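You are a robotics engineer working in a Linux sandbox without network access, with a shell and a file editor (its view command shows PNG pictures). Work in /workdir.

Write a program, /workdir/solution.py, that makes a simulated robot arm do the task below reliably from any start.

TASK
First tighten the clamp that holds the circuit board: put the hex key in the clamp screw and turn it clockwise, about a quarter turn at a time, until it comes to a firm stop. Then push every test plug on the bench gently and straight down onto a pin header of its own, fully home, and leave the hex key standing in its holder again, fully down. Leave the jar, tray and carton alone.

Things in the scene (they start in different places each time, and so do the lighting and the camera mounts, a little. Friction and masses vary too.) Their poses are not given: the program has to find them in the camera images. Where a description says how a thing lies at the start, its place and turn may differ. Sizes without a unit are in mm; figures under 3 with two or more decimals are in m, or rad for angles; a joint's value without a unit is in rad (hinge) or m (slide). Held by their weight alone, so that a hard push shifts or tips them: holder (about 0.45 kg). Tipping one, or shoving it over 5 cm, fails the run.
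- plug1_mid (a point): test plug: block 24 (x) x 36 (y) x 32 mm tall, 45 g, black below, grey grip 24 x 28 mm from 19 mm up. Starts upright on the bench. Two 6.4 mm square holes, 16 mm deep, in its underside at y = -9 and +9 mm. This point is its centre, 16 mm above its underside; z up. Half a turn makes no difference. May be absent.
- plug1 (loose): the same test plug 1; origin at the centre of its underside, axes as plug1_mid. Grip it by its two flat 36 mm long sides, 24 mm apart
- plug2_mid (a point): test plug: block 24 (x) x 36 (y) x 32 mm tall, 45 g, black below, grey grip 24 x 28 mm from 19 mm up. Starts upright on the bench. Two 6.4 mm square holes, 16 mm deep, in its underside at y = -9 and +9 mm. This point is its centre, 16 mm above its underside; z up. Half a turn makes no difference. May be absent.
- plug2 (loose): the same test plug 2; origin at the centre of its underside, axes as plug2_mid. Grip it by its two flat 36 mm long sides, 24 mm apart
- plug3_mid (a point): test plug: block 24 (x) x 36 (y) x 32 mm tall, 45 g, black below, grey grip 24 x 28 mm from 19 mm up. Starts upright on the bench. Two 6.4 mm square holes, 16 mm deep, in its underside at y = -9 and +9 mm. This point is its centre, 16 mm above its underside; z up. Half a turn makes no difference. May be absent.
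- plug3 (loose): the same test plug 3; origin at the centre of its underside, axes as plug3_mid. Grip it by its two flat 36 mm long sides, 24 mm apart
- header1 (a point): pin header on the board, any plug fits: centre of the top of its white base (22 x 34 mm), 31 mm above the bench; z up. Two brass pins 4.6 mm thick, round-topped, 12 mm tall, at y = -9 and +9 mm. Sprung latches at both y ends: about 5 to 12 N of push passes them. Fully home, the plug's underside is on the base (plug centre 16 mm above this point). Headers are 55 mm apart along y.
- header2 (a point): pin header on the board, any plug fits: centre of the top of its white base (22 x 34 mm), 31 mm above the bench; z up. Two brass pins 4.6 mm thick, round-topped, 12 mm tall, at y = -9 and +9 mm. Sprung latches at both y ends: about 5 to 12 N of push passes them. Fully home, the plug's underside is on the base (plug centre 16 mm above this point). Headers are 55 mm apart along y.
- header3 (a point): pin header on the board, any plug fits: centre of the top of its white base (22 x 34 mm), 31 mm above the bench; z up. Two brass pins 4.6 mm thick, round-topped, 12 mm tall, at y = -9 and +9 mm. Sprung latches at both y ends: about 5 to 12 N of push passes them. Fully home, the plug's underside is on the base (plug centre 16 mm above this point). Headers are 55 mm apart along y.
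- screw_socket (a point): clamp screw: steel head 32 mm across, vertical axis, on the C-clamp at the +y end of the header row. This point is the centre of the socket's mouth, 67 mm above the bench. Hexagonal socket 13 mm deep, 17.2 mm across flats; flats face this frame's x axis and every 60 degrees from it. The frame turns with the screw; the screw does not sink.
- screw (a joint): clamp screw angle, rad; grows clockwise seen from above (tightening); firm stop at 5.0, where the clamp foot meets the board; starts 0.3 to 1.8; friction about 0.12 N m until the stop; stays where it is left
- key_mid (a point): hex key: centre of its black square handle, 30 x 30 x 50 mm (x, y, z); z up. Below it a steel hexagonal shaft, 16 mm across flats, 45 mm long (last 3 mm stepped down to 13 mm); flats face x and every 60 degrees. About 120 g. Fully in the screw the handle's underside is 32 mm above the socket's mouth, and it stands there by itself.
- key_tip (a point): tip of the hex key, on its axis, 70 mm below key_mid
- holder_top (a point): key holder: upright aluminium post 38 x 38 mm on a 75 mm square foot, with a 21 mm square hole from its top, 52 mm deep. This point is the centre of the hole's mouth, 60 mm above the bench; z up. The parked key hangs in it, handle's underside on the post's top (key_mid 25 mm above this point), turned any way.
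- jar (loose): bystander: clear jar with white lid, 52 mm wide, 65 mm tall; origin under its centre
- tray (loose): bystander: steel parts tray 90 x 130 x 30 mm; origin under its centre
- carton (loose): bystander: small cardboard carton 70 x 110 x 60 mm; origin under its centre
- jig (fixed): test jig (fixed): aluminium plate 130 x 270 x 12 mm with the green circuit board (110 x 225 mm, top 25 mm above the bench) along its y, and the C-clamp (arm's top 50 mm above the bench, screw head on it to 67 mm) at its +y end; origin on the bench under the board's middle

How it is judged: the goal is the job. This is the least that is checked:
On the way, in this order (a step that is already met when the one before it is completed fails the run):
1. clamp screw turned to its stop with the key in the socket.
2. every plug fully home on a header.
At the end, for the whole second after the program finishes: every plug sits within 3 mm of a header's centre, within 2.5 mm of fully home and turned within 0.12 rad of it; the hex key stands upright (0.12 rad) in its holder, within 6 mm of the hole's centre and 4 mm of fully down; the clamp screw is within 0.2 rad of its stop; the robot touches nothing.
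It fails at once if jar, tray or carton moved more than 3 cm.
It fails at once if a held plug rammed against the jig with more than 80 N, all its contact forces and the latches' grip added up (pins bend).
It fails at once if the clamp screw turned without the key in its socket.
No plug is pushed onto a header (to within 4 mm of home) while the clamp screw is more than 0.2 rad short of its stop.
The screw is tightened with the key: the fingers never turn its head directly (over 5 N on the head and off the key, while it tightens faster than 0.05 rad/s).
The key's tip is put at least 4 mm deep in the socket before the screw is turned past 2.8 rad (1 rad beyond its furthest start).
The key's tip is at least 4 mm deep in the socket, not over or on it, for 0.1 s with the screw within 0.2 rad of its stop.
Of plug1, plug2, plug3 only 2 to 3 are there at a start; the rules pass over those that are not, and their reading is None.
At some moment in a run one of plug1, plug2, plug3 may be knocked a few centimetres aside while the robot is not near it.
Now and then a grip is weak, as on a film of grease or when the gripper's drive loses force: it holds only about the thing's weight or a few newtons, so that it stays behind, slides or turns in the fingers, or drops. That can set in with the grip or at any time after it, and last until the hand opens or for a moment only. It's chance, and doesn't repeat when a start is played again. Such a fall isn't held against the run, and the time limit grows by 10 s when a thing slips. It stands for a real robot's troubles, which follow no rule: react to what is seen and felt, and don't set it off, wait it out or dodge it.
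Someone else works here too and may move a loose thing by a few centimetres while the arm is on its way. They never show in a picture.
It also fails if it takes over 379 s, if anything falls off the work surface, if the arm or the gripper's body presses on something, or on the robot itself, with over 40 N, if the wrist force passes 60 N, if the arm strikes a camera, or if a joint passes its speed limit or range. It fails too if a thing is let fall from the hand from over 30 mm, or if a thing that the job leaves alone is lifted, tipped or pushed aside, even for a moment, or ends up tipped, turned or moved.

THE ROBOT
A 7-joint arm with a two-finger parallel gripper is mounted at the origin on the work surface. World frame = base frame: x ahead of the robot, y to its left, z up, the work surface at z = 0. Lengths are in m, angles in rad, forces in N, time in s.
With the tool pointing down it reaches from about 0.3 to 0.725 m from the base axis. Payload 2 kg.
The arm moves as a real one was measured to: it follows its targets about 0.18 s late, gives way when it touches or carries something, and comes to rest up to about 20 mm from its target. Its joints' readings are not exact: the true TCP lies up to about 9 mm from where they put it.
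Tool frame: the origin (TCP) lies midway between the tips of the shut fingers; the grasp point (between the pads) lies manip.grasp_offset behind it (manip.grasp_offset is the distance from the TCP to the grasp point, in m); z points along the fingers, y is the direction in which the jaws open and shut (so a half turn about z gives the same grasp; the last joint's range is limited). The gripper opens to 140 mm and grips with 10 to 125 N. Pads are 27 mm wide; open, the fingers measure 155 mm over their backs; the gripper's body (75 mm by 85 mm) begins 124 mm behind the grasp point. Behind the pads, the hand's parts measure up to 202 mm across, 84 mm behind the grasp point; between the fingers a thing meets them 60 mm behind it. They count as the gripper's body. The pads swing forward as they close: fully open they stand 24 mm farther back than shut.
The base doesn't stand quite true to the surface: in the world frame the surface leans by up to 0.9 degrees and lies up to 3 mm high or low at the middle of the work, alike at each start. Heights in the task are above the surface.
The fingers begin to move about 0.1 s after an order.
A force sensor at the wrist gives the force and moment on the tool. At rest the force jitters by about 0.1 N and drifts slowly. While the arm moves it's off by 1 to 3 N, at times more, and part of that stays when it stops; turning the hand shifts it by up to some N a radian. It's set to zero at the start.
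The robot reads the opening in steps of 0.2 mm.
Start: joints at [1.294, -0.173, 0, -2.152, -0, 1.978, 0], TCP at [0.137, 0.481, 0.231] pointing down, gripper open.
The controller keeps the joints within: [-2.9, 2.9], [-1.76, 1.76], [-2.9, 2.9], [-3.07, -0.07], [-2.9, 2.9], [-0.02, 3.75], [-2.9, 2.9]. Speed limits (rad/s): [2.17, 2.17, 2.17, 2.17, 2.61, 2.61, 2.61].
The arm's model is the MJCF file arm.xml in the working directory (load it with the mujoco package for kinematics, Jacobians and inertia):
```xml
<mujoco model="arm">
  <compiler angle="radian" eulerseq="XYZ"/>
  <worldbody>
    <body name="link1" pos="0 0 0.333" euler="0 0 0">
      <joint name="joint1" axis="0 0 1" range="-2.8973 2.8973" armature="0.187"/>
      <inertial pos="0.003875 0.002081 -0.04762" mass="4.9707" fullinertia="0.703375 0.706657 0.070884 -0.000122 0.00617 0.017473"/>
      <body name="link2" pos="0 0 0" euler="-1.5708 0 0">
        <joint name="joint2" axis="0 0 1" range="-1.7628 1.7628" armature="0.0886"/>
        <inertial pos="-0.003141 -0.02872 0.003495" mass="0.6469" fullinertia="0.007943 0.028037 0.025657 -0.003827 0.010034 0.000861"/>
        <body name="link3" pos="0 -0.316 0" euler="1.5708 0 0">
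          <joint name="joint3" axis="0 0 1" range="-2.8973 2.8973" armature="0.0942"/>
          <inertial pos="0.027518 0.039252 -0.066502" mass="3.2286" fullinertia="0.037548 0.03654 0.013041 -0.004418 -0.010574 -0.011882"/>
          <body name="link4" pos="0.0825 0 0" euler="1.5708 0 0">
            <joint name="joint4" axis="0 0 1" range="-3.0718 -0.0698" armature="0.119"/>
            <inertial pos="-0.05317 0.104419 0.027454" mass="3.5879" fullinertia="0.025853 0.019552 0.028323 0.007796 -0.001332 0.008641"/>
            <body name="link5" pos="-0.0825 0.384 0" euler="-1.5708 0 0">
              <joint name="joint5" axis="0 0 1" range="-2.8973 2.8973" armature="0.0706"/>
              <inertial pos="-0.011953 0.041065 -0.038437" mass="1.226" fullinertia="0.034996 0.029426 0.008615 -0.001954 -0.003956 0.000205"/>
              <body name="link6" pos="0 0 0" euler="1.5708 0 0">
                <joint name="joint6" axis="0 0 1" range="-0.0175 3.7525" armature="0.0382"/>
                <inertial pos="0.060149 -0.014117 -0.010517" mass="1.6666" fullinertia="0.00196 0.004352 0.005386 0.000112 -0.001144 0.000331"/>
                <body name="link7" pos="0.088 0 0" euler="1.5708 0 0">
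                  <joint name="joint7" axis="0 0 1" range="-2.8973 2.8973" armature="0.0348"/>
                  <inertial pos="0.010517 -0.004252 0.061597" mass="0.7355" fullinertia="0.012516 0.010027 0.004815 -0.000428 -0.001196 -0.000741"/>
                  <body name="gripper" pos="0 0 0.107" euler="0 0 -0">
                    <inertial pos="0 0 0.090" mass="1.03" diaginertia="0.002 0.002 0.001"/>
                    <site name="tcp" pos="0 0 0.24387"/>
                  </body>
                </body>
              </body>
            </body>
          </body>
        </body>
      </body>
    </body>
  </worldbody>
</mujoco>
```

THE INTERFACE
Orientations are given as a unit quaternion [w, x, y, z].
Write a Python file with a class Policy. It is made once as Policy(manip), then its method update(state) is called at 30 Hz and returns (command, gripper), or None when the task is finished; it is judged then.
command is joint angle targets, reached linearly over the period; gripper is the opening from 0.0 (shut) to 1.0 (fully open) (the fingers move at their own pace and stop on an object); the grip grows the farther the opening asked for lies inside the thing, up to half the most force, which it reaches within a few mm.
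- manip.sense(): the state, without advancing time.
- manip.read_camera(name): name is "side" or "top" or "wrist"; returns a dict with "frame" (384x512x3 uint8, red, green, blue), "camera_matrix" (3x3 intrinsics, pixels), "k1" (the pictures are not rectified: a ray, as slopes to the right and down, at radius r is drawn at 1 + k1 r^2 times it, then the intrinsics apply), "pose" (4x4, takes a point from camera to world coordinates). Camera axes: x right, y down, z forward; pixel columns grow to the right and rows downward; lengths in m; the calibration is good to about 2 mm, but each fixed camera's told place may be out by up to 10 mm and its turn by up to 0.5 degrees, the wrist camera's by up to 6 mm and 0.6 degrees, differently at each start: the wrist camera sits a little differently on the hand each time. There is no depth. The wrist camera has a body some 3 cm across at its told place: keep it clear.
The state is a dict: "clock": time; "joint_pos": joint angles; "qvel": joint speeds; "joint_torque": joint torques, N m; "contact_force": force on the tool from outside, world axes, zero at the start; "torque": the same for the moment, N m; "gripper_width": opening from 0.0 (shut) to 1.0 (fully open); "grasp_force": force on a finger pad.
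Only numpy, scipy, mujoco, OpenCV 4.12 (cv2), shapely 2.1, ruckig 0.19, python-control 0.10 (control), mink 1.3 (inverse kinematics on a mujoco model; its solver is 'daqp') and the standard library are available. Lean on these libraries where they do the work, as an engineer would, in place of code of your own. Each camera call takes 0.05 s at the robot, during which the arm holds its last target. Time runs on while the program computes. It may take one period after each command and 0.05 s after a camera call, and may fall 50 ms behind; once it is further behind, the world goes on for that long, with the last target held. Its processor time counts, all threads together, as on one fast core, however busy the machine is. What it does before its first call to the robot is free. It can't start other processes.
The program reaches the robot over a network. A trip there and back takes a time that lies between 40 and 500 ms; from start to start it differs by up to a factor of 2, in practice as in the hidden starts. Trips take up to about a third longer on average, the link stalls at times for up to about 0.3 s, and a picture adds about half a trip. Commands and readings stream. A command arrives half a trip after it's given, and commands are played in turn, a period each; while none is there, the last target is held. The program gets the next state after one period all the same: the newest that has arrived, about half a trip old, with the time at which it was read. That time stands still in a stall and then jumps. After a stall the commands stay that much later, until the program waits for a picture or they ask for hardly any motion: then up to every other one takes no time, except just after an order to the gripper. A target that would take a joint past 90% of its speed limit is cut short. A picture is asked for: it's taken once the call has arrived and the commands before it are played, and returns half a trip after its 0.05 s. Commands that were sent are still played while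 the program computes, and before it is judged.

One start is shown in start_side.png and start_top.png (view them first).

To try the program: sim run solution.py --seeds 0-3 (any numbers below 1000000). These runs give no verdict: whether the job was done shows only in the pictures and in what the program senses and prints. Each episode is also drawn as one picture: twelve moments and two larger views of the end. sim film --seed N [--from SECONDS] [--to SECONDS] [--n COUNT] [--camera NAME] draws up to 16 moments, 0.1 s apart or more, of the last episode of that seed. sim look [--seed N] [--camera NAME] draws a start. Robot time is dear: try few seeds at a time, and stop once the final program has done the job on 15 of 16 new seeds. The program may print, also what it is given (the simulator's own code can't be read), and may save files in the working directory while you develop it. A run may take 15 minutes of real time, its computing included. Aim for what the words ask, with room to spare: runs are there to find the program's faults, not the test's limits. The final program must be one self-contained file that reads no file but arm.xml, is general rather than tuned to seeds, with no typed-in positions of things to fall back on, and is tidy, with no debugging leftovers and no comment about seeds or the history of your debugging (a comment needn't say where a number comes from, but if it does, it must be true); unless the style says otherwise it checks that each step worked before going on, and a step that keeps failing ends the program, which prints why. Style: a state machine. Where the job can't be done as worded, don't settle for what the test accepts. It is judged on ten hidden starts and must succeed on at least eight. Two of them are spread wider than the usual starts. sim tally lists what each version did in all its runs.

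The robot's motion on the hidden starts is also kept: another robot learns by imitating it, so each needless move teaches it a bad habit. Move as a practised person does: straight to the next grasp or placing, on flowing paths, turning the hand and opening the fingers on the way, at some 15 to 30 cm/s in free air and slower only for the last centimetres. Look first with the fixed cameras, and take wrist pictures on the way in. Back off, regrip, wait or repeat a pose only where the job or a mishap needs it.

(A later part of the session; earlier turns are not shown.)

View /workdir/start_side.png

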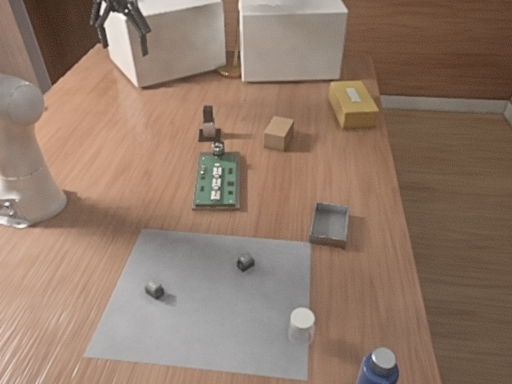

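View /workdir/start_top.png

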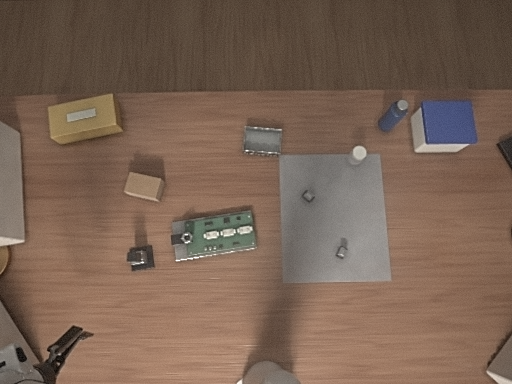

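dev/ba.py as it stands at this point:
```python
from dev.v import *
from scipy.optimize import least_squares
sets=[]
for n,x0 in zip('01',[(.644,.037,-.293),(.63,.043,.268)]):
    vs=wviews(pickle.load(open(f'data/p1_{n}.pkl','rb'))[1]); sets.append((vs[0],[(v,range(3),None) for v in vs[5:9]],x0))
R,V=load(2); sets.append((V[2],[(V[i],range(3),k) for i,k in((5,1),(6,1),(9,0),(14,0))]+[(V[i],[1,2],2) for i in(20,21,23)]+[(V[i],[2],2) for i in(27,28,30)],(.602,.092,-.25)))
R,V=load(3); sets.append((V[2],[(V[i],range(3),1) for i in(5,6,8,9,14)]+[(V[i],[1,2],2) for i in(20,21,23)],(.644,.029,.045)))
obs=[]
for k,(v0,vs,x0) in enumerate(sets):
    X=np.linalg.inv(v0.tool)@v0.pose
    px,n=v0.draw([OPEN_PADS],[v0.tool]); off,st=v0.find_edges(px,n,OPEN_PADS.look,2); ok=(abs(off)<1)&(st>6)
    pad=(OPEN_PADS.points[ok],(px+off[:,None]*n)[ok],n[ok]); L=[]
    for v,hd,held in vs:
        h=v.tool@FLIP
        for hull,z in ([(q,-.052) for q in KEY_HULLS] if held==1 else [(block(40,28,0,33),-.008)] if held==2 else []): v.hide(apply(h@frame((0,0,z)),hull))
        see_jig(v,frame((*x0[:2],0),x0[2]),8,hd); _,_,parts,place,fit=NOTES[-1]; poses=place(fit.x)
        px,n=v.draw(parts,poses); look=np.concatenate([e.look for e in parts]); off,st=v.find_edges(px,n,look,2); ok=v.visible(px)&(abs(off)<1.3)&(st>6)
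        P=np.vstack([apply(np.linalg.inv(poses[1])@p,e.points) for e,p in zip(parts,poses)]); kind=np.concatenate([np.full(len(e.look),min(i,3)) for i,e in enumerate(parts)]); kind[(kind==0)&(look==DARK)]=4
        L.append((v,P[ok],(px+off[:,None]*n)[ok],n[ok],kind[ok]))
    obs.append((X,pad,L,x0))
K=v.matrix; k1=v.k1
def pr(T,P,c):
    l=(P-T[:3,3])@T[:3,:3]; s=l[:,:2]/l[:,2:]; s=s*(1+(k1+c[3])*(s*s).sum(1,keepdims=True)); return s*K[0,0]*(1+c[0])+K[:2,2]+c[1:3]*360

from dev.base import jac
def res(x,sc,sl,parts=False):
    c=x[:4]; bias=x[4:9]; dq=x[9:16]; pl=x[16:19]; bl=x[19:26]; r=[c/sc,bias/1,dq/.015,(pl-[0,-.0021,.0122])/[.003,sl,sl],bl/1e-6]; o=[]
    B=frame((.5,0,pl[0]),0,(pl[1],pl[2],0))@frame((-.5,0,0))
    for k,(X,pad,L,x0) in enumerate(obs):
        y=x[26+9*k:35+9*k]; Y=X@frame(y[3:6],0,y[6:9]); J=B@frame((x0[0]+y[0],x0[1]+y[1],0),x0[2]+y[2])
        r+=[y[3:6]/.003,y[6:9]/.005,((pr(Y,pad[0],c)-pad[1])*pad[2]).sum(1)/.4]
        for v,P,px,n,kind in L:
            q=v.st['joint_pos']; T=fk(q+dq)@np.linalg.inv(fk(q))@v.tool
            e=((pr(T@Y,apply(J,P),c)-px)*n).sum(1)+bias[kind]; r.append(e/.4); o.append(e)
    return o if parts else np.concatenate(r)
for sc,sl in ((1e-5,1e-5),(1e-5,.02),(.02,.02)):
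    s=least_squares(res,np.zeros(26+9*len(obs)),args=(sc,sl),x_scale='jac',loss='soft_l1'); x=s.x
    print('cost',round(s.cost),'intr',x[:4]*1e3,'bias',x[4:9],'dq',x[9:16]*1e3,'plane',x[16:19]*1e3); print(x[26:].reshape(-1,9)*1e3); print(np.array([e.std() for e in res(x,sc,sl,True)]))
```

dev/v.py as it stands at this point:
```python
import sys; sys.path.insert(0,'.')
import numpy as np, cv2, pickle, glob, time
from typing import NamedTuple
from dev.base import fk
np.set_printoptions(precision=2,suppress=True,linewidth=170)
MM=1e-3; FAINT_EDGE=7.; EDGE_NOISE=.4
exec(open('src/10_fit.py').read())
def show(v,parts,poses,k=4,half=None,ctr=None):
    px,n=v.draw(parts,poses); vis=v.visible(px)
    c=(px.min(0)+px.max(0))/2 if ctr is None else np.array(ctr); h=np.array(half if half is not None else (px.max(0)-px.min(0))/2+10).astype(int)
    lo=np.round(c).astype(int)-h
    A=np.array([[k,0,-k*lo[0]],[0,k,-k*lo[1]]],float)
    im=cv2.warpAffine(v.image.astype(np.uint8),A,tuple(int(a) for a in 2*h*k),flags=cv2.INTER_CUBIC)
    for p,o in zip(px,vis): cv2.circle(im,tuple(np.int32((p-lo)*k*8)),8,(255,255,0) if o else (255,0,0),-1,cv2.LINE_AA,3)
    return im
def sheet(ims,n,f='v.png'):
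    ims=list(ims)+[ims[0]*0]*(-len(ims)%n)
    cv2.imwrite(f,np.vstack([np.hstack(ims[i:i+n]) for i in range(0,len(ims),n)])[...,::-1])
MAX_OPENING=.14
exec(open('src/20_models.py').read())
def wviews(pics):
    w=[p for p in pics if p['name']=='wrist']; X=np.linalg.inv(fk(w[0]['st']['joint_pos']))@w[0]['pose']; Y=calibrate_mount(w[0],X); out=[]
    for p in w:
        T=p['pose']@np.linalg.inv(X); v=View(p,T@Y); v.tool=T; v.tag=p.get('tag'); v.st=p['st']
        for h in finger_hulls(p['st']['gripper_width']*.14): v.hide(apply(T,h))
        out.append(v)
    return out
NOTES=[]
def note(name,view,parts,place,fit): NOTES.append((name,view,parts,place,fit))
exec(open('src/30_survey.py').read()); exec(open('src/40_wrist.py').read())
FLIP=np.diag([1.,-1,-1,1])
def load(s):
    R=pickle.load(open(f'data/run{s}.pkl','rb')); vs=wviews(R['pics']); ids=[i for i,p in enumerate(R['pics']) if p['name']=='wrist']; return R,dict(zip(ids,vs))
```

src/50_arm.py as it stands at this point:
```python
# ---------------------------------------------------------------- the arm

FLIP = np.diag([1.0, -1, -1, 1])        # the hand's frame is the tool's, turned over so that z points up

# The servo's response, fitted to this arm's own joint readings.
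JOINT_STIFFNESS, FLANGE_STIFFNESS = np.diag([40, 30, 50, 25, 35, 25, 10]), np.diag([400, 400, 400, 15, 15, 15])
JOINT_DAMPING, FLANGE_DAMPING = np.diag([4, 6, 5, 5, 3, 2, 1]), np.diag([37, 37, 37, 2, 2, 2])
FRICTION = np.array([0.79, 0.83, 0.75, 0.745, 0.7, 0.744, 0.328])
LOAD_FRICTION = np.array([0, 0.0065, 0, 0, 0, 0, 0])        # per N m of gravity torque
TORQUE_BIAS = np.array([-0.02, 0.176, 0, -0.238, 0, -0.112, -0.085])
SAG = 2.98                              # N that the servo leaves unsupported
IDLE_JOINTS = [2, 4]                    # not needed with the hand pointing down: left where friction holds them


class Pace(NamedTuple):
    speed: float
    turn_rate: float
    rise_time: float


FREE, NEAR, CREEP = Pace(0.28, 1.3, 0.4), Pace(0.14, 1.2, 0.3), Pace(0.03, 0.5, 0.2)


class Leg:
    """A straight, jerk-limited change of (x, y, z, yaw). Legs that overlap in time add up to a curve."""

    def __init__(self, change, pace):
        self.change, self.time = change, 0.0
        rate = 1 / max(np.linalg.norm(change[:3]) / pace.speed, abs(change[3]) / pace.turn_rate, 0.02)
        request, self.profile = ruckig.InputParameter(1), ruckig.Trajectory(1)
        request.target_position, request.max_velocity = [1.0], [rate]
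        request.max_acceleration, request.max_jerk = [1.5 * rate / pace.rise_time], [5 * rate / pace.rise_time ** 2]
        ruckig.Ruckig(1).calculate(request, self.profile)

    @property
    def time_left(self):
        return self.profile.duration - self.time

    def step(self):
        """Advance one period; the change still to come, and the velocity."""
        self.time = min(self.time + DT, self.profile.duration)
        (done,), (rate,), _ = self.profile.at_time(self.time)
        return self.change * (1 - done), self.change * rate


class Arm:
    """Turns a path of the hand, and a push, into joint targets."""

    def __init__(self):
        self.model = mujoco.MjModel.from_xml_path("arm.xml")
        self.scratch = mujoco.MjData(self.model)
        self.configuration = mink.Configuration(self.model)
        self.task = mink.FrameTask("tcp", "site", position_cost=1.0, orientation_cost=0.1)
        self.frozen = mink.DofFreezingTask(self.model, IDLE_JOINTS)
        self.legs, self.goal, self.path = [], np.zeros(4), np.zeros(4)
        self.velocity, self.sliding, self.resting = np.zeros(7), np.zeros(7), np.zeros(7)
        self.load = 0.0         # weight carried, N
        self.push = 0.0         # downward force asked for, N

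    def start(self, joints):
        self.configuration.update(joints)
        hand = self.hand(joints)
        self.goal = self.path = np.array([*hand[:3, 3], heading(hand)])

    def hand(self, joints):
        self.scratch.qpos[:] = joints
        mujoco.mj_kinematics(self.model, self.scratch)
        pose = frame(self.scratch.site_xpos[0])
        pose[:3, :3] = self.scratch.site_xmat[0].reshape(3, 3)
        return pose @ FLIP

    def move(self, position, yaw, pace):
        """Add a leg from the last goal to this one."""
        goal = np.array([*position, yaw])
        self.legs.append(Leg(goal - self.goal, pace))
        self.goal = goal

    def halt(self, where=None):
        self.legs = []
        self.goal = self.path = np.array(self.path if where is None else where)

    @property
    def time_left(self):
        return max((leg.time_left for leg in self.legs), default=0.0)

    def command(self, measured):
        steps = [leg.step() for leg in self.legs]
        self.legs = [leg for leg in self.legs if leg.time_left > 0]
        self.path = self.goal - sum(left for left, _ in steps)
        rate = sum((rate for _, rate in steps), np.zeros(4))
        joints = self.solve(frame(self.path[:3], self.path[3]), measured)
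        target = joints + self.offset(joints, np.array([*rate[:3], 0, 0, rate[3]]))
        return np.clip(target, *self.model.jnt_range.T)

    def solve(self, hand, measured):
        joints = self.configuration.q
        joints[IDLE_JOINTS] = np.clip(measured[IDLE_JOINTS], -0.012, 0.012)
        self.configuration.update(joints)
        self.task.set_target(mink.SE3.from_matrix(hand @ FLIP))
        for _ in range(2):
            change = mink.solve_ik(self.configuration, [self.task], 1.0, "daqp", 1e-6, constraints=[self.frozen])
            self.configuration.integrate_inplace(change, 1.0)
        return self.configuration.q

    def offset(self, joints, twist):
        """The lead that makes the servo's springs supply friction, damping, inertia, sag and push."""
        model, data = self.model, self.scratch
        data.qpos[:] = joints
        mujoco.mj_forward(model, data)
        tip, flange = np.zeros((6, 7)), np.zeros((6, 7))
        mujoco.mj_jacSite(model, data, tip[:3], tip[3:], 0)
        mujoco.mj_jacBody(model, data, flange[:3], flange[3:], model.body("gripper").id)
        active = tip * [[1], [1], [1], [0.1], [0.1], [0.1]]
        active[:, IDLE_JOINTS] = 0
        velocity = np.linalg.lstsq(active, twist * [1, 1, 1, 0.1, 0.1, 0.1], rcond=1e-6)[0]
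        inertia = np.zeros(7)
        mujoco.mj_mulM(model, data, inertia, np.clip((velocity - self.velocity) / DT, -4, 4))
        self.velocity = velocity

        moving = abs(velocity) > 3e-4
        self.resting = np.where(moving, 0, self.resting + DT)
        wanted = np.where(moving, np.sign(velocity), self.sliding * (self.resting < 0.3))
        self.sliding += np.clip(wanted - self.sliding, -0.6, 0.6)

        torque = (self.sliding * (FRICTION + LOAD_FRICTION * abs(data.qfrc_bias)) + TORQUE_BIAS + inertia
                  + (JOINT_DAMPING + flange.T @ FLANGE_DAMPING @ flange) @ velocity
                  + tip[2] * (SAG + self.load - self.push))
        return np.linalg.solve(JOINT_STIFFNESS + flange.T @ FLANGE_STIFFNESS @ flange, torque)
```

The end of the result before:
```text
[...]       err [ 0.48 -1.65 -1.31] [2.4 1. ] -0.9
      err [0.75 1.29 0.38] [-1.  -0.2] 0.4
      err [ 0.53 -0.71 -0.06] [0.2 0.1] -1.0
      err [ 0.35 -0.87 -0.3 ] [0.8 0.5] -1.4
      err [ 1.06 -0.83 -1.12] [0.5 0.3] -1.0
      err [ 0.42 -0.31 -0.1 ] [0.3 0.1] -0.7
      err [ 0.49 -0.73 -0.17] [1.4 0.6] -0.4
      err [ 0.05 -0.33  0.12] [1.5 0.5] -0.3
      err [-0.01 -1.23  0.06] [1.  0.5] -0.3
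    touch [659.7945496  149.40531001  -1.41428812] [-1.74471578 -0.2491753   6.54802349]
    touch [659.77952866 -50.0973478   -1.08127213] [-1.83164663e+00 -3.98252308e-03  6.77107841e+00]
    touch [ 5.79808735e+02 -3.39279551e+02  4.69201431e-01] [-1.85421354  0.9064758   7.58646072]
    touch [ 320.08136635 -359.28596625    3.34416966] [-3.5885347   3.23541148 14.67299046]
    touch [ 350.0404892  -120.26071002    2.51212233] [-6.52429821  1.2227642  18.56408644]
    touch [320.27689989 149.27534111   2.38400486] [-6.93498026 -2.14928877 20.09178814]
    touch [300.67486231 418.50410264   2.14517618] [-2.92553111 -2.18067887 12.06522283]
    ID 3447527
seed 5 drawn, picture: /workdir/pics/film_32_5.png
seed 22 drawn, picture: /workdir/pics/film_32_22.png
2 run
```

```bash
cd /workdir; python - <<'E'
s=open('dev/ba.py').read()
s=s.replace("obs=[]\n","""HOLD=[]
for sd in (5,22):
    R,V=load(sd); top=View(R['pics'][0],R['pics'][0]['pose']); J=find_board(top); J,_=see_jig(V[12],J,35,range(3))
    sets.append((V[2],[(V[i],range(3),0) for i in range(6,21)],(J[0,3],J[1,3],heading(J))))
import re
TOUCH=[]
for sd in (5,22):
    L=pickle.load(open(f'data/run{sd}.pkl','rb'))['log']; TOUCH+=[l['joint_pos'] for l in L if l['stage']=='touched']
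obs=[]
""",1).replace("see_jig(v,frame((*x0[:2],0),x0[2]),8,hd)","see_jig(v,frame((*x0[:2],0),x0[2]),14,hd)")
s=s.replace("dq/.015,","dq/np.array([1e-6,.015,.015,.015,.03,.03,.03]),").replace("    for k,(X,pad,L,x0) in enumerate(obs):","    r.append(np.array([(np.linalg.inv(B)@fk(q+dq))[2,3]-bl[0] for q in TOUCH])/.00005)\n    for k,(X,pad,L,x0) in enumerate(obs):").replace("bl/1e-6","bl/np.r_[.002,[1e-6]*6]")
s=s.replace("((1e-5,1e-5),(1e-5,.02),(.02,.02))","((1e-5,.002),(.02,.002))").replace("x[16:19]*1e3)","x[16:19]*1e3,'tip',x[19]*1e3); print('touch',res(x,sc,sl)[26:26+len(TOUCH)]*.05)")
open('dev/ba.py','w').write(s)
E
export OMP_NUM_THREADS=1; time python -m dev.ba
```

```text
cost 4427 intr [ 0.  0. -0.  0.] bias [ 0.16  0.07 -0.2   0.08 -0.12] dq [  0.     4.59   4.83   3.39  21.9  -14.72 -12.31] plane [ 0.1  -2.11 12.95] tip -2.0571075781597825
touch [-0.03 -0.08  0.03  0.51  0.22 -0.02 -0.03 -0.02 -0.03 -0.03 -0.03 -0.03 -0.03 -0.03 -0.03 -0.03 -0.03  0.02  0.17  0.26  0.58  1.52  1.89  3.37  6.07  0.   -0.01 -0.08
  0.01  0.43  0.53 -0.03 -0.03 -0.03 -0.03 -0.03 -0.03 -0.03 -0.03 -0.03 -0.03 -0.03 -0.03 -0.03 -0.03 -0.03 -0.03  0.26  0.7   0.9   1.16]
[[ -7.95  10.5    7.29  -1.66   0.95  -0.19   4.47   6.83  -2.37]
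 [ -7.22   9.64   4.79  -0.36   0.13  -0.06   0.68   1.57   0.24]
 [ -8.92   8.36   4.79   1.59   0.93  -0.89   5.57  -6.91   1.66]
 [ -7.96   8.77   8.76  -0.35   1.36  -0.26   7.72   1.73   0.31]
 [-10.41  11.8   12.8   -0.71   0.79  -0.15   5.84   2.07  -3.3 ]
 [-10.25   7.85   5.19   0.1   -0.82   0.12  -2.37  -0.79  -0.32]]
[0.43 0.48 0.43 0.37 0.34 0.34 0.39 0.39 0.39 0.38 0.46 0.47 0.33 0.46 0.4  0.56 0.61 0.51 0.31 0.38 0.45 0.44 0.42 0.4  0.58 0.35 0.5  0.47 0.36 0.4  0.35 0.47 0.37
 0.46 0.39 0.43 0.4  0.38 0.46 0.39 0.34 0.37 0.42 0.4  0.6  0.37 0.43 0.41 0.42 0.36 0.46 0.39 0.45 0.45 0.39 0.32]
cost 4385 intr [-0.61  3.46 -3.17  6.46] bias [ 0.16  0.01 -0.2   0.08 -0.12] dq [  0.     5.05   3.99   3.79  21.79 -14.87 -11.93] plane [ 0.05 -2.14 13.17] tip -2.1439011022878027
touch [-0.02 -0.09  0.02  0.56  0.27 -0.03 -0.03 -0.03 -0.03 -0.03 -0.03 -0.03 -0.03 -0.03 -0.03 -0.03 -0.03  0.02  0.17  0.25  0.57  1.52  1.89  3.36  6.06  0.02  0.   -0.1
 -0.    0.48  0.58 -0.03 -0.03 -0.03 -0.03 -0.03 -0.03 -0.03 -0.03 -0.03 -0.03 -0.03 -0.03 -0.03 -0.03 -0.03 -0.03  0.27  0.7   0.9   1.16]
[[ -7.84   9.8    6.11  -1.52   0.87  -0.44   7.2    9.52  -2.26]
 [ -7.05   9.     4.02  -0.17  -0.09  -0.2    2.77   4.04   0.27]
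 [ -8.79   7.81   3.82   1.59   0.77  -0.85   8.11  -3.52   1.73]
 [ -7.91   8.16   7.47  -0.27   1.21  -0.26  10.29   4.75   0.63]
 [-10.3   11.17  12.04  -0.77   0.74  -0.16   8.75   5.68  -3.41]
 [-10.08   7.44   4.33   0.04  -0.85   0.08   0.59   2.8   -0.49]]
[0.43 0.48 0.42 0.36 0.35 0.33 0.39 0.39 0.39 0.38 0.46 0.47 0.33 0.46 0.4  0.56 0.59 0.51 0.31 0.39 0.44 0.43 0.42 0.4  0.57 0.35 0.48 0.47 0.35 0.41 0.35 0.46 0.36
 0.47 0.4  0.43 0.4  0.37 0.45 0.41 0.35 0.38 0.43 0.39 0.61 0.36 0.43 0.41 0.42 0.36 0.45 0.39 0.45 0.44 0.41 0.32]

real	0m29.:00s
user	0m29.478s
sys	0m0.250s
```

```bash
cd /workdir; cat > dev/a5.py <<'E'
import sys; sys.path.insert(0,'.')
exec(open('src/00_head.py').read()); exec(open('src/10_fit.py').read()); exec(open('src/50_arm.py').read())
import pickle, matplotlib; matplotlib.use('Agg'); import matplotlib.pyplot as plt
from dev.base import fk,M,D
R=pickle.load(open('data/run22.pkl','rb')); L=[l for l in R['log'] if l['clock']<32]; g=lambda k:np.array([l[k] for l in L])
t=g('clock'); q=g('joint_pos'); arm=Arm(); arm.start(q[0]); ref=np.array([arm.solve(frame(l['path'][:3],l['path'][3]),l['joint_pos']) for l in L])
np.set_printoptions(precision=1,suppress=True,linewidth=150)
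for p in R['pics'][3:16]:
    i=np.searchsorted(t,p['st']['clock'])-1
    print((p['st']['joint_pos']-ref[i])*1e3, 'dir',np.sign(ref[i]-ref[i-4]),'q3',round(p['st']['joint_pos'][2]*1e3,1),round(ref[i,2]*1e3,1), p['st']['qvel']*1e3)
fig,ax=plt.subplots(3,1,figsize=(16,10)); ax[0].plot(t,q[:,2],t,ref[:,2]); ax[1].plot(t,q[:,0],t,ref[:,0]); ax[2].plot(t,g('joint_torque')[:,[0,2]]); plt.savefig('v0.png',dpi=80)
E
python dev/a5.py
```

View /workdir/v0.png

```text
[-1.8 -2.1  0.  -2.1  0.  -0.1 -1.5] dir [-1.  1. -1.  1. -1. -1.  1.] q3 -0.0 -0.0 [-2.5  5.4  3.   2.8 -1.   1.4  3.2]
[-1.8 -2.1 -0.  -2.8 -0.  -0.4 -1.6] dir [-1. -1.  1. -1.  1.  1.  1.] q3 -0.0 -0.0 [-3.1  0.9 -1.6 -0.1 -2.4 -1.3  0.7]
[-2.   0.2 -0.  -0.3 -0.  -3.  -1.2] dir [-1. -1. -1. -1. -1.  1.  1.] q3 -0.0 -0.0 [ 1.6 -2.5 -3.3  1.3  1.4  3.  -3.1]
[-1.5  2.2  0.   1.3 -0.  -5.  -0.9] dir [-1. -1.  1. -1.  1.  1. -1.] q3 -0.0 -0.0 [-1.1 -5.4  0.3 -4.2 -1.1  2.3  2.2]
[-1.3  4.  -0.   2.2 -0.  -2.  -0.6] dir [ 1.  1.  1.  1. -1. -1.  1.] q3 -0.0 -0.0 [ 0.9 -2.2 -3.3 -2.9 -2.4 -0.6 -4.2]
[-0.7  3.3 -0.1  2.6  0.  -4.2 -0.4] dir [-1. -1. -1.  1.  1. -1. -1.] q3 -0.1 -0.0 [ 5.4  0.6 -1.1 -0.9  0.1  2.3  6.8]
[-1.1  1.3  0.   1.1  0.  -3.6 -0.5] dir [ 1.  1.  1. -1.  1.  1. -1.] q3 -0.1 -0.1 [ 2.5 -4.1  4.  -0.5  0.9 -0.4  2.1]
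[-1.3  1.4 -0.   0.8 -0.  -1.1 -0.1] dir [-1.  1.  1.  1. -1.  1. -1.] q3 -0.1 -0.1 [-2.4  1.  -0.5 -0.  -2.3 -0.8 -4.1]
[-1.2  0.3 -0.   0.1  0.   0.4 -0.6] dir [ 1. -1. -1.  1. -1. -1.  1.] q3 -0.1 -0.1 [ 1.9  5.7  0.6  3.6 -0.2  0.4 -2.3]
[-0.7  1.  -0.2  1.2  0.  -1.2 -0.7] dir [-1. -1. -1. -1. -1.  1. -1.] q3 -0.3 -0.1 [ 0.1 -6.4  3.2 -0.4  3.  -8.1  6.5]
[-1.3  1.3  0.3  0.9  0.   0.6 -0.3] dir [ 1. -1. -1. -1. -1.  1. -1.] q3 -0.0 -0.3 [-14.3   0.3  -0.2  -5.1  -2.1   4.1  -5.2]
[-1.2  1.  -0.   1.   0.  -0.2 -0.5] dir [ 1.  1.  1.  1.  1. -1. -1.] q3 -0.0 -0.0 [ 5.  -0.2  0.9  1.7  2.5 -2.4  2.8]
[-1.4  0.8  0.   0.7  0.  -0.7 -0.9] dir [-1.  1. -1. -1. -1.  1. -1.] q3 -0.0 -0.0 [ 2.7  1.4  1.   1.9 -0.4  0.4 -0.2]
```

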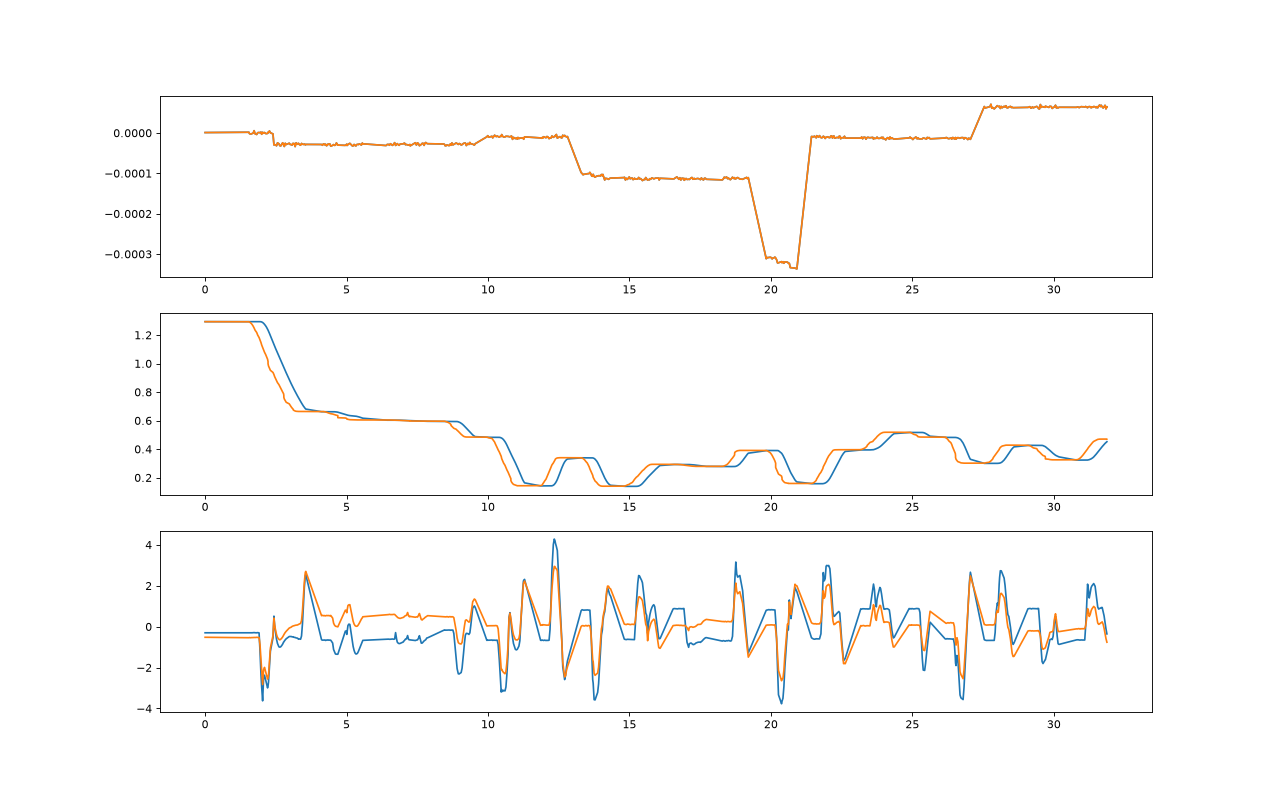

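```bash
cd /workdir; cat > dev/a4.py <<'E'
import sys; sys.path.insert(0,'.')
from dev.base import *
from scipy.signal import savgol_filter
from scipy.interpolate import CubicSpline
np.set_printoptions(precision=4,suppress=True,linewidth=160)
def inv(q,v,a,g=(0,0,-9.81)):
    M.opt.gravity[:]=g; D.qpos[:]=q; D.qvel[:]=v; mujoco.mj_forward(M,D); r=np.zeros(7); mujoco.mj_mulM(M,D,r,a); return D.qfrc_bias+r
z=np.zeros(7); A=[];b=[];js=[]
x=np.array([-0.0122,-0.0021,-0.0085,0.1175,0.0086,-0.0509,0.014,-0.0527,0.0843])
logs=[pickle.load(open(f'data/p1_{n}.pkl','rb'))[0] for n in '01']+[pickle.load(open(f'data/run{n}.pkl','rb'))['log'] for n in sys.argv[1:]]
for log in logs:
    t=np.array([l['clock'] for l in log]); q=np.array([l['joint_pos'] for l in log]); tau=np.array([l['joint_torque'] for l in log]); fz=np.array([abs(l['contact_force'][2])>2.5 or l['grasp_force']>1 or l.get('stage','').startswith('touch') for l in log])
    tu,iu=np.unique(t,return_index=True)
    tt=np.arange(2,tu[-1],1/30); Q=CubicSpline(tu,q[iu])(tt); V=savgol_filter(Q,7,3,1,1/30,axis=0); Ac=savgol_filter(Q,7,3,2,1/30,axis=0)
    T=CubicSpline(tu,tau[iu])(tt); ok=np.convolve((np.diff(tu)[np.clip(np.searchsorted(tu,tt)-1,0,len(tu)-2)]>.1)|(np.interp(tt,tu,fz[iu])>0),np.ones(7),'same')==0
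    for k in np.where(ok&(abs(Ac).max(1)<1))[0]:
        G=np.c_[inv(Q[k],z,z,(9.81,0,0)),inv(Q[k],z,z,(0,9.81,0))]; r=T[k]-inv(Q[k],V[k],Ac[k])-np.c_[G,np.eye(7)]@x; J=jac(Q[k])
        for j in range(7):
            if .003<abs(V[k,j])<.35 and j!=2:
                s=np.sign(V[k,j]); e=np.eye(7)[j]; A.append(np.r_[s*e,s*abs(J[2,j])*e[[1]],e,J[2,j],G[j]]); b.append(r[j]); js.append(j)
A=np.array(A);b=np.array(b);js=np.array(js);w=np.ones(len(b))
for _ in range(8):
    y=np.linalg.lstsq(A*w[:,None],b*w,rcond=None)[0]; e=A@y-b; w=1/np.hypot(1,e/.03)
print('fric',y[:7],'reach',y[7],'bias',y[8:15],'weight',y[15],'tilt',y[16:]); print([(int(j),int((js==j).sum()),float(np.median(abs(e[js==j])).round(3))) for j in set(js)])
E
python dev/a4.py 5 22 2 3
```

```text
fric [ 0.7402  0.4498 -0.      0.723   0.      0.7354  0.3229] reach 1.0686142043893383 bias [ 0.2076  0.1004 -0.      0.1459 -0.     -0.0345 -0.0894] weight 2.4098101329152186 tilt [0.0124 0.0039]
[(0, 622, 0.062), (1, 1115, 0.03), (3, 1205, 0.029), (5, 1070, 0.016), (6, 735, 0.007)]
```

```bash
cd /workdir; sed -i 's/J\[2,j\],G\[j\]\]/J[2,j],G[j],(J[:3].T@J[:3]@Ac[k])[j],(inv(Q[k],z,Ac[k],(0,0,0)))[j],V[k,j]*e]/; s/abs(Ac).max(1)<1/abs(Ac).max(1)<.5/' dev/a4.py; cat >> dev/a4.py <<'E'
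import matplotlib; matplotlib.use('Agg'); import matplotlib.pyplot as plt
fig,ax=plt.subplots(2,2,figsize=(14,8))
for i,j in enumerate((0,1)): m=js==j; ax[i,0].scatter(A[m,16],b[m]-A[m,15]*y[15],s=4,c=np.arange(m.sum())); ax[i,1].scatter(A[m,20+j],e[m],s=4,c=np.arange(m.sum()))
plt.savefig('v0.png',dpi=80)
E
python dev/a4.py 5 22 2 3
```

View /workdir/v0.png

```text
fric [ 0.7945  0.6826  0.      0.7312 -0.      0.7343  0.3266] reach 0.6720259977932319 bias [ 0.1724  0.2705  0.      0.0354 -0.     -0.0583 -0.0877] weight 2.6756443378303687 tilt [ 0.0135  0.0039  0.1229  0.0048 -0.4765 -0.186   0.     -0.1907  0.      0.0401 -0.0254]
[(0, 409, 0.01), (1, 644, 0.018), (3, 756, 0.015), (5, 563, 0.013), (6, 512, 0.005)]
```

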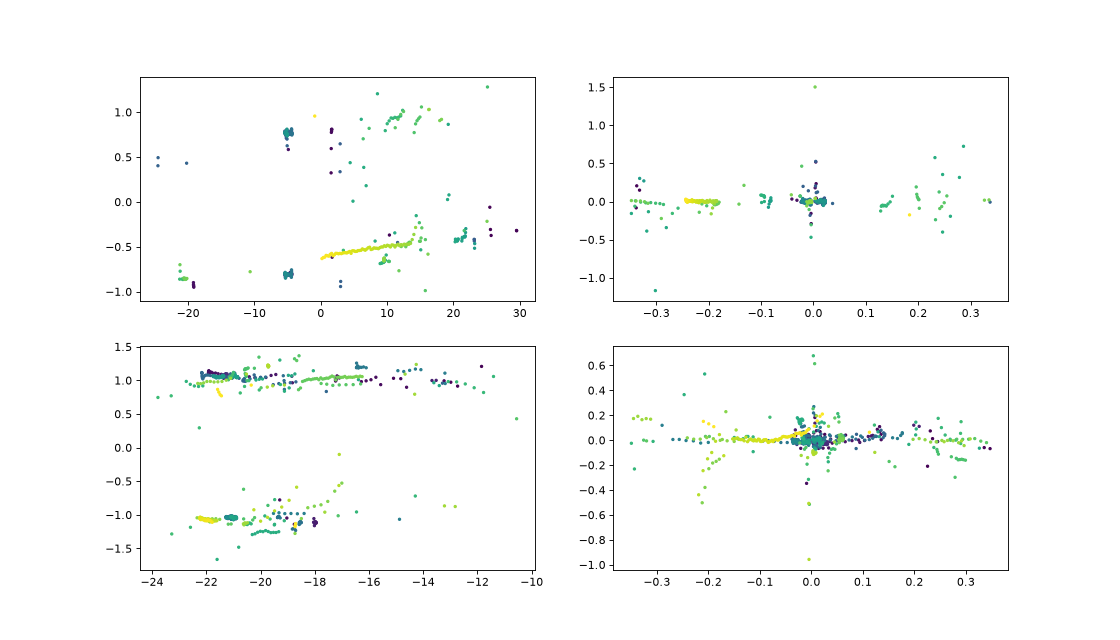

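```bash
cd /workdir; python - <<'E'
s=open('src/50_arm.py').read()
a=s.index('# The servo'); b=s.index('class Pace')
s=s[:a]+'''# Calibrated on this robot with wrist pictures and touches of the bench. All places are in the bench's frame.
JOINT_OFFSETS = np.array([0, 4.6, 4.8, 3.4, 21.9, -14.7, -12.3]) * 1e-3         # true angle less the reading
BENCH = frame((0.5, 0, 0.0001), lean=(-0.0021, 0.01295, 0)) @ frame((-0.5, 0, 0))      # in the base's frame
BASE = np.linalg.inv(BENCH)

# The servo's response, as it shows in this arm's joint and torque readings.
JOINT_STIFFNESS, FLANGE_STIFFNESS = np.diag([40, 30, 50, 25, 35, 25, 10]), np.diag([400, 400, 400, 15, 15, 15])
JOINT_DAMPING, FLANGE_DAMPING = np.diag([3.5, 5.8, 5, 4.8, 3, 2, 1]), np.diag([37, 37, 37, 2, 2, 2])
FRICTION = np.array([0.795, 0.683, 0, 0.731, 0.7, 0.734, 0.327])
REACH_FRICTION = np.array([0, 0.672, 0, 0, 0, 0, 0])        # more per metre of reach
TORQUE_BIAS = np.array([0.172, 0.27, 0, 0.035, 0, -0.058, -0.088])
SAG = 2.68                              # N at the hand that the servo leaves unsupported
STRAY_GRAVITY = (0.132, 0.038, 0)       # m/s^2 that it leaves unsupported all over the arm
IDLE_JOINT = 2                          # not needed for these poses: left where friction holds it


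'''+s[b:]
a=s.index('class Arm')
s=s[:a]+'''class Arm:
    """Turns a path of the hand, and a push, into joint targets."""

    def __init__(self):
        self.model = mujoco.MjModel.from_xml_path("arm.xml")
        self.model.opt.gravity[:] = STRAY_GRAVITY
        self.scratch = mujoco.MjData(self.model)
        self.configuration = mink.Configuration(self.model)
        self.task = mink.FrameTask("tcp", "site", position_cost=1.0, orientation_cost=0.3)
        self.frozen = mink.DofFreezingTask(self.model, [IDLE_JOINT])
        self.legs, self.goal, self.path = [], np.zeros(4), np.zeros(4)
        self.velocity, self.sliding, self.resting, self.gap = np.zeros((4, 7))
        self.load = 0.0         # weight carried, N
        self.push = 0.0         # downward force asked for, N

    def tool(self, joints):
        self.scratch.qpos[:] = joints
        mujoco.mj_kinematics(self.model, self.scratch)
        pose = frame(self.scratch.site_xpos[0])
        pose[:3, :3] = self.scratch.site_xmat[0].reshape(3, 3)
        return pose

    def hand(self, readings):
        return BASE @ self.tool(readings + JOINT_OFFSETS) @ FLIP

    def anchor(self, readings):
        """Stop, and take up the path from where the arm really is."""
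        hand = self.hand(readings)
        self.halt([*hand[:3, 3], self.path[3] + wrap(heading(hand) - self.path[3])])
        self.configuration.update(readings + JOINT_OFFSETS)
        self.gap = readings - self.solve(readings)

    def halt(self, where=None):
        self.legs = []
        self.goal = self.path = np.array(self.path if where is None else where)

    def move(self, position, yaw, pace):
        """Add a leg from the last goal to this one."""
        goal = np.array([*position, yaw])
        self.legs.append(Leg(goal - self.goal, pace))
        self.goal = goal

    @property
    def time_left(self):
        return max((leg.time_left for leg in self.legs), default=0.0)

    def command(self, readings):
        steps = [leg.step() for leg in self.legs]
        self.legs = [leg for leg in self.legs if leg.time_left > 0]
        self.path = self.goal - sum(left for left, _ in steps)
        rate = sum((rate for _, rate in steps), np.zeros(4))
        closing = np.sign(self.gap) * np.minimum(abs(self.gap), 0.02 * DT + 0.1 * abs(self.gap).max()) * bool(steps)
        self.gap = self.gap - closing
        joints = self.solve(readings) + self.gap
        target = joints + self.lead(joints, np.array([*rate[:3], 0, 0, rate[3]]), -closing / DT)
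        return np.clip(target, *self.model.jnt_range.T)

    def solve(self, readings):
        """The joint readings at which the hand is on its path."""
        joints = self.configuration.q
        joints[IDLE_JOINT] = np.clip(readings[IDLE_JOINT], -0.012, 0.012) + JOINT_OFFSETS[IDLE_JOINT]
        self.configuration.update(joints)
        self.task.set_target(mink.SE3.from_matrix(BENCH @ frame(self.path[:3], self.path[3]) @ FLIP))
        for _ in range(2):
            change = mink.solve_ik(self.configuration, [self.task], 1.0, "daqp", 1e-6, constraints=[self.frozen])
            self.configuration.integrate_inplace(change, 1.0)
        return self.configuration.q - JOINT_OFFSETS

    def lead(self, joints, twist, drift):
        """The offset at which the servo's springs supply friction, damping, inertia, sag and push."""
        model, data = self.model, self.scratch
        data.qpos[:] = joints + JOINT_OFFSETS
        mujoco.mj_forward(model, data)
        tip, flange = np.zeros((6, 7)), np.zeros((6, 7))
        mujoco.mj_jacSite(model, data, tip[:3], tip[3:], 0)
        mujoco.mj_jacBody(model, data, flange[:3], flange[3:], model.body("gripper").id)
        twist = (twist.reshape(2, 3) @ BENCH[:3, :3].T).ravel()
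        velocity = np.insert(np.linalg.solve(np.delete(tip, IDLE_JOINT, 1), twist), IDLE_JOINT, 0)
        inertia = np.zeros(7)
        mujoco.mj_mulM(model, data, inertia, np.clip((velocity - self.velocity) / DT, -4, 4))
        self.velocity, velocity = velocity, velocity + drift

        moving = abs(velocity) > 3e-4
        self.resting = np.where(moving, 0, self.resting + DT)
        wanted = np.where(moving, np.sign(velocity), self.sliding * (self.resting < 0.3))
        self.sliding += np.clip(wanted - self.sliding, -0.6, 0.6)

        torque = (self.sliding * (FRICTION + REACH_FRICTION * abs(tip[2])) + TORQUE_BIAS + data.qfrc_bias
                  + inertia + (JOINT_DAMPING + flange.T @ FLANGE_DAMPING @ flange) @ velocity
                  + tip[2] * (SAG + self.load - self.push))
        return np.linalg.solve(JOINT_STIFFNESS + flange.T @ FLANGE_STIFFNESS @ flange, torque)


'''
open('src/50_arm.py','w').write(s)
s=open('dev/v.py').read()
s=s.replace("T=p['pose']@np.linalg.inv(X);","q=p['st']['joint_pos']; T=ARM.hand(q)@FLIP@np.linalg.inv(fk(q))@p['pose']@np.linalg.inv(X);").replace("v.tool=T;","v.tool=T; v.hand=T@FLIP;")
s+='''
import mink,mujoco,ruckig
DT=1/30
exec(open('src/50_arm.py').read()); ARM=Arm()
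'''
open('dev/v.py','w').write(s)
E
cat > dev/c5.py <<'E'
from dev.v import *
S=[]
for sd,ids,k in ((5,(3,4,5),1),(22,(3,4,5),1),(2,(3,4),1),(3,(3,4),1),(2,(15,),0)):
    R,V=load(sd); top=View(R['pics'][0],BASE@R['pics'][0]['pose']); H=find_holder(top,find_board(top))
    for i in ids: S.append((sd,i,V[i],H,k))
ims=[]
for sd,i,v,H,k in S:
    _,pose=match(v,lambda _:HOLDER_FOOT,H[:3,3],np.arange(18)*np.pi/36,70,.008)
    f=v.fit([HOLDER_FOOT],lambda x:[upright(x)],[*pose[:3,3],heading(pose)],[.01,.01,.01,.1])
    if k:
        _,key=match(v,lambda _:HANDLE_TOP,pose[:3,3]+(0,0,.015),QUARTER_TURN,8,.095); E=HANDLE_TOP
    else: key=pose;E=HOLDER_TOP
    g=v.fit([E],lambda x:[upright(x)],[*key[:3,3],heading(key)],[.01,.01,.01,.1]); g0=v.fit([E],lambda x:[upright(x)],[*key[:3,3],heading(key)],[.01,.01,1e-5,.1])
    print(sd,i,f.x*1e3,f.support,g.x*1e3,g.support,g0.x[:2]*1e3)
    ims.append(show(v,[HOLDER_FOOT,E],[upright(f.x),upright(g.x)],3,(80,80)))
sheet(ims,4)
E
python -m dev.c5
```

View /workdir/v.png

```text
5 3 [ 387.05  352.8    10.22 1212.43] [0.68] [ 384.57  356.92    2.7  1096.3 ] [0.8] [383.52 354.65]
5 4 [ 387.38  352.65   -2.8  1206.52] [0.86] [ 380.56  349.58   33.16 1193.63] [0.75] [380.79 349.78]
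5 5 [ 386.15  351.38   -4.26 1207.92] [0.79] [ 383.89  351.8     0.99 1115.61] [0.92] [384.2  352.61]
22 3 [499.24 347.96  -4.51  87.22] [0.46] [505.45 351.39   4.21 228.08] [0.33] [504.32 350.85]
22 4 [527.17 349.37  -5.48  84.58] [0.43] [519.74 346.31  28.18  33.51] [0.37] [521.99 344.23]
22 5 [534.89 402.72  -9.79 262.41] [0.54] [534.59 400.41   3.6  180.78] [0.52] [532.35 402.21]
2 3 [ 455.47  325.38   -4.29 1219.83] [0.87] [ 455.07  326.62    8.15 1081.88] [0.88] [454.66 324.48]
2 4 [ 455.46  325.04   -2.67 1219.96] [0.81] [ 456.13  325.54   10.93 1085.23] [0.87] [455.66 323.43]
3 3 [ 475.8   259.37   -2.63 1298.91] [0.76] [ 474.73  259.48   12.48 1305.67] [0.85] [474.52 258.58]
3 4 [ 475.35  259.4    -1.87 1302.8 ] [0.82] [ 475.26  260.07   10.8  1313.29] [0.77] [475.3  257.81]
2 15 [ 455.77  324.77   -1.53 1221.17] [0.92] [ 455.91  323.99    5.69 1221.21] [0.8] [455.27 325.32]
```

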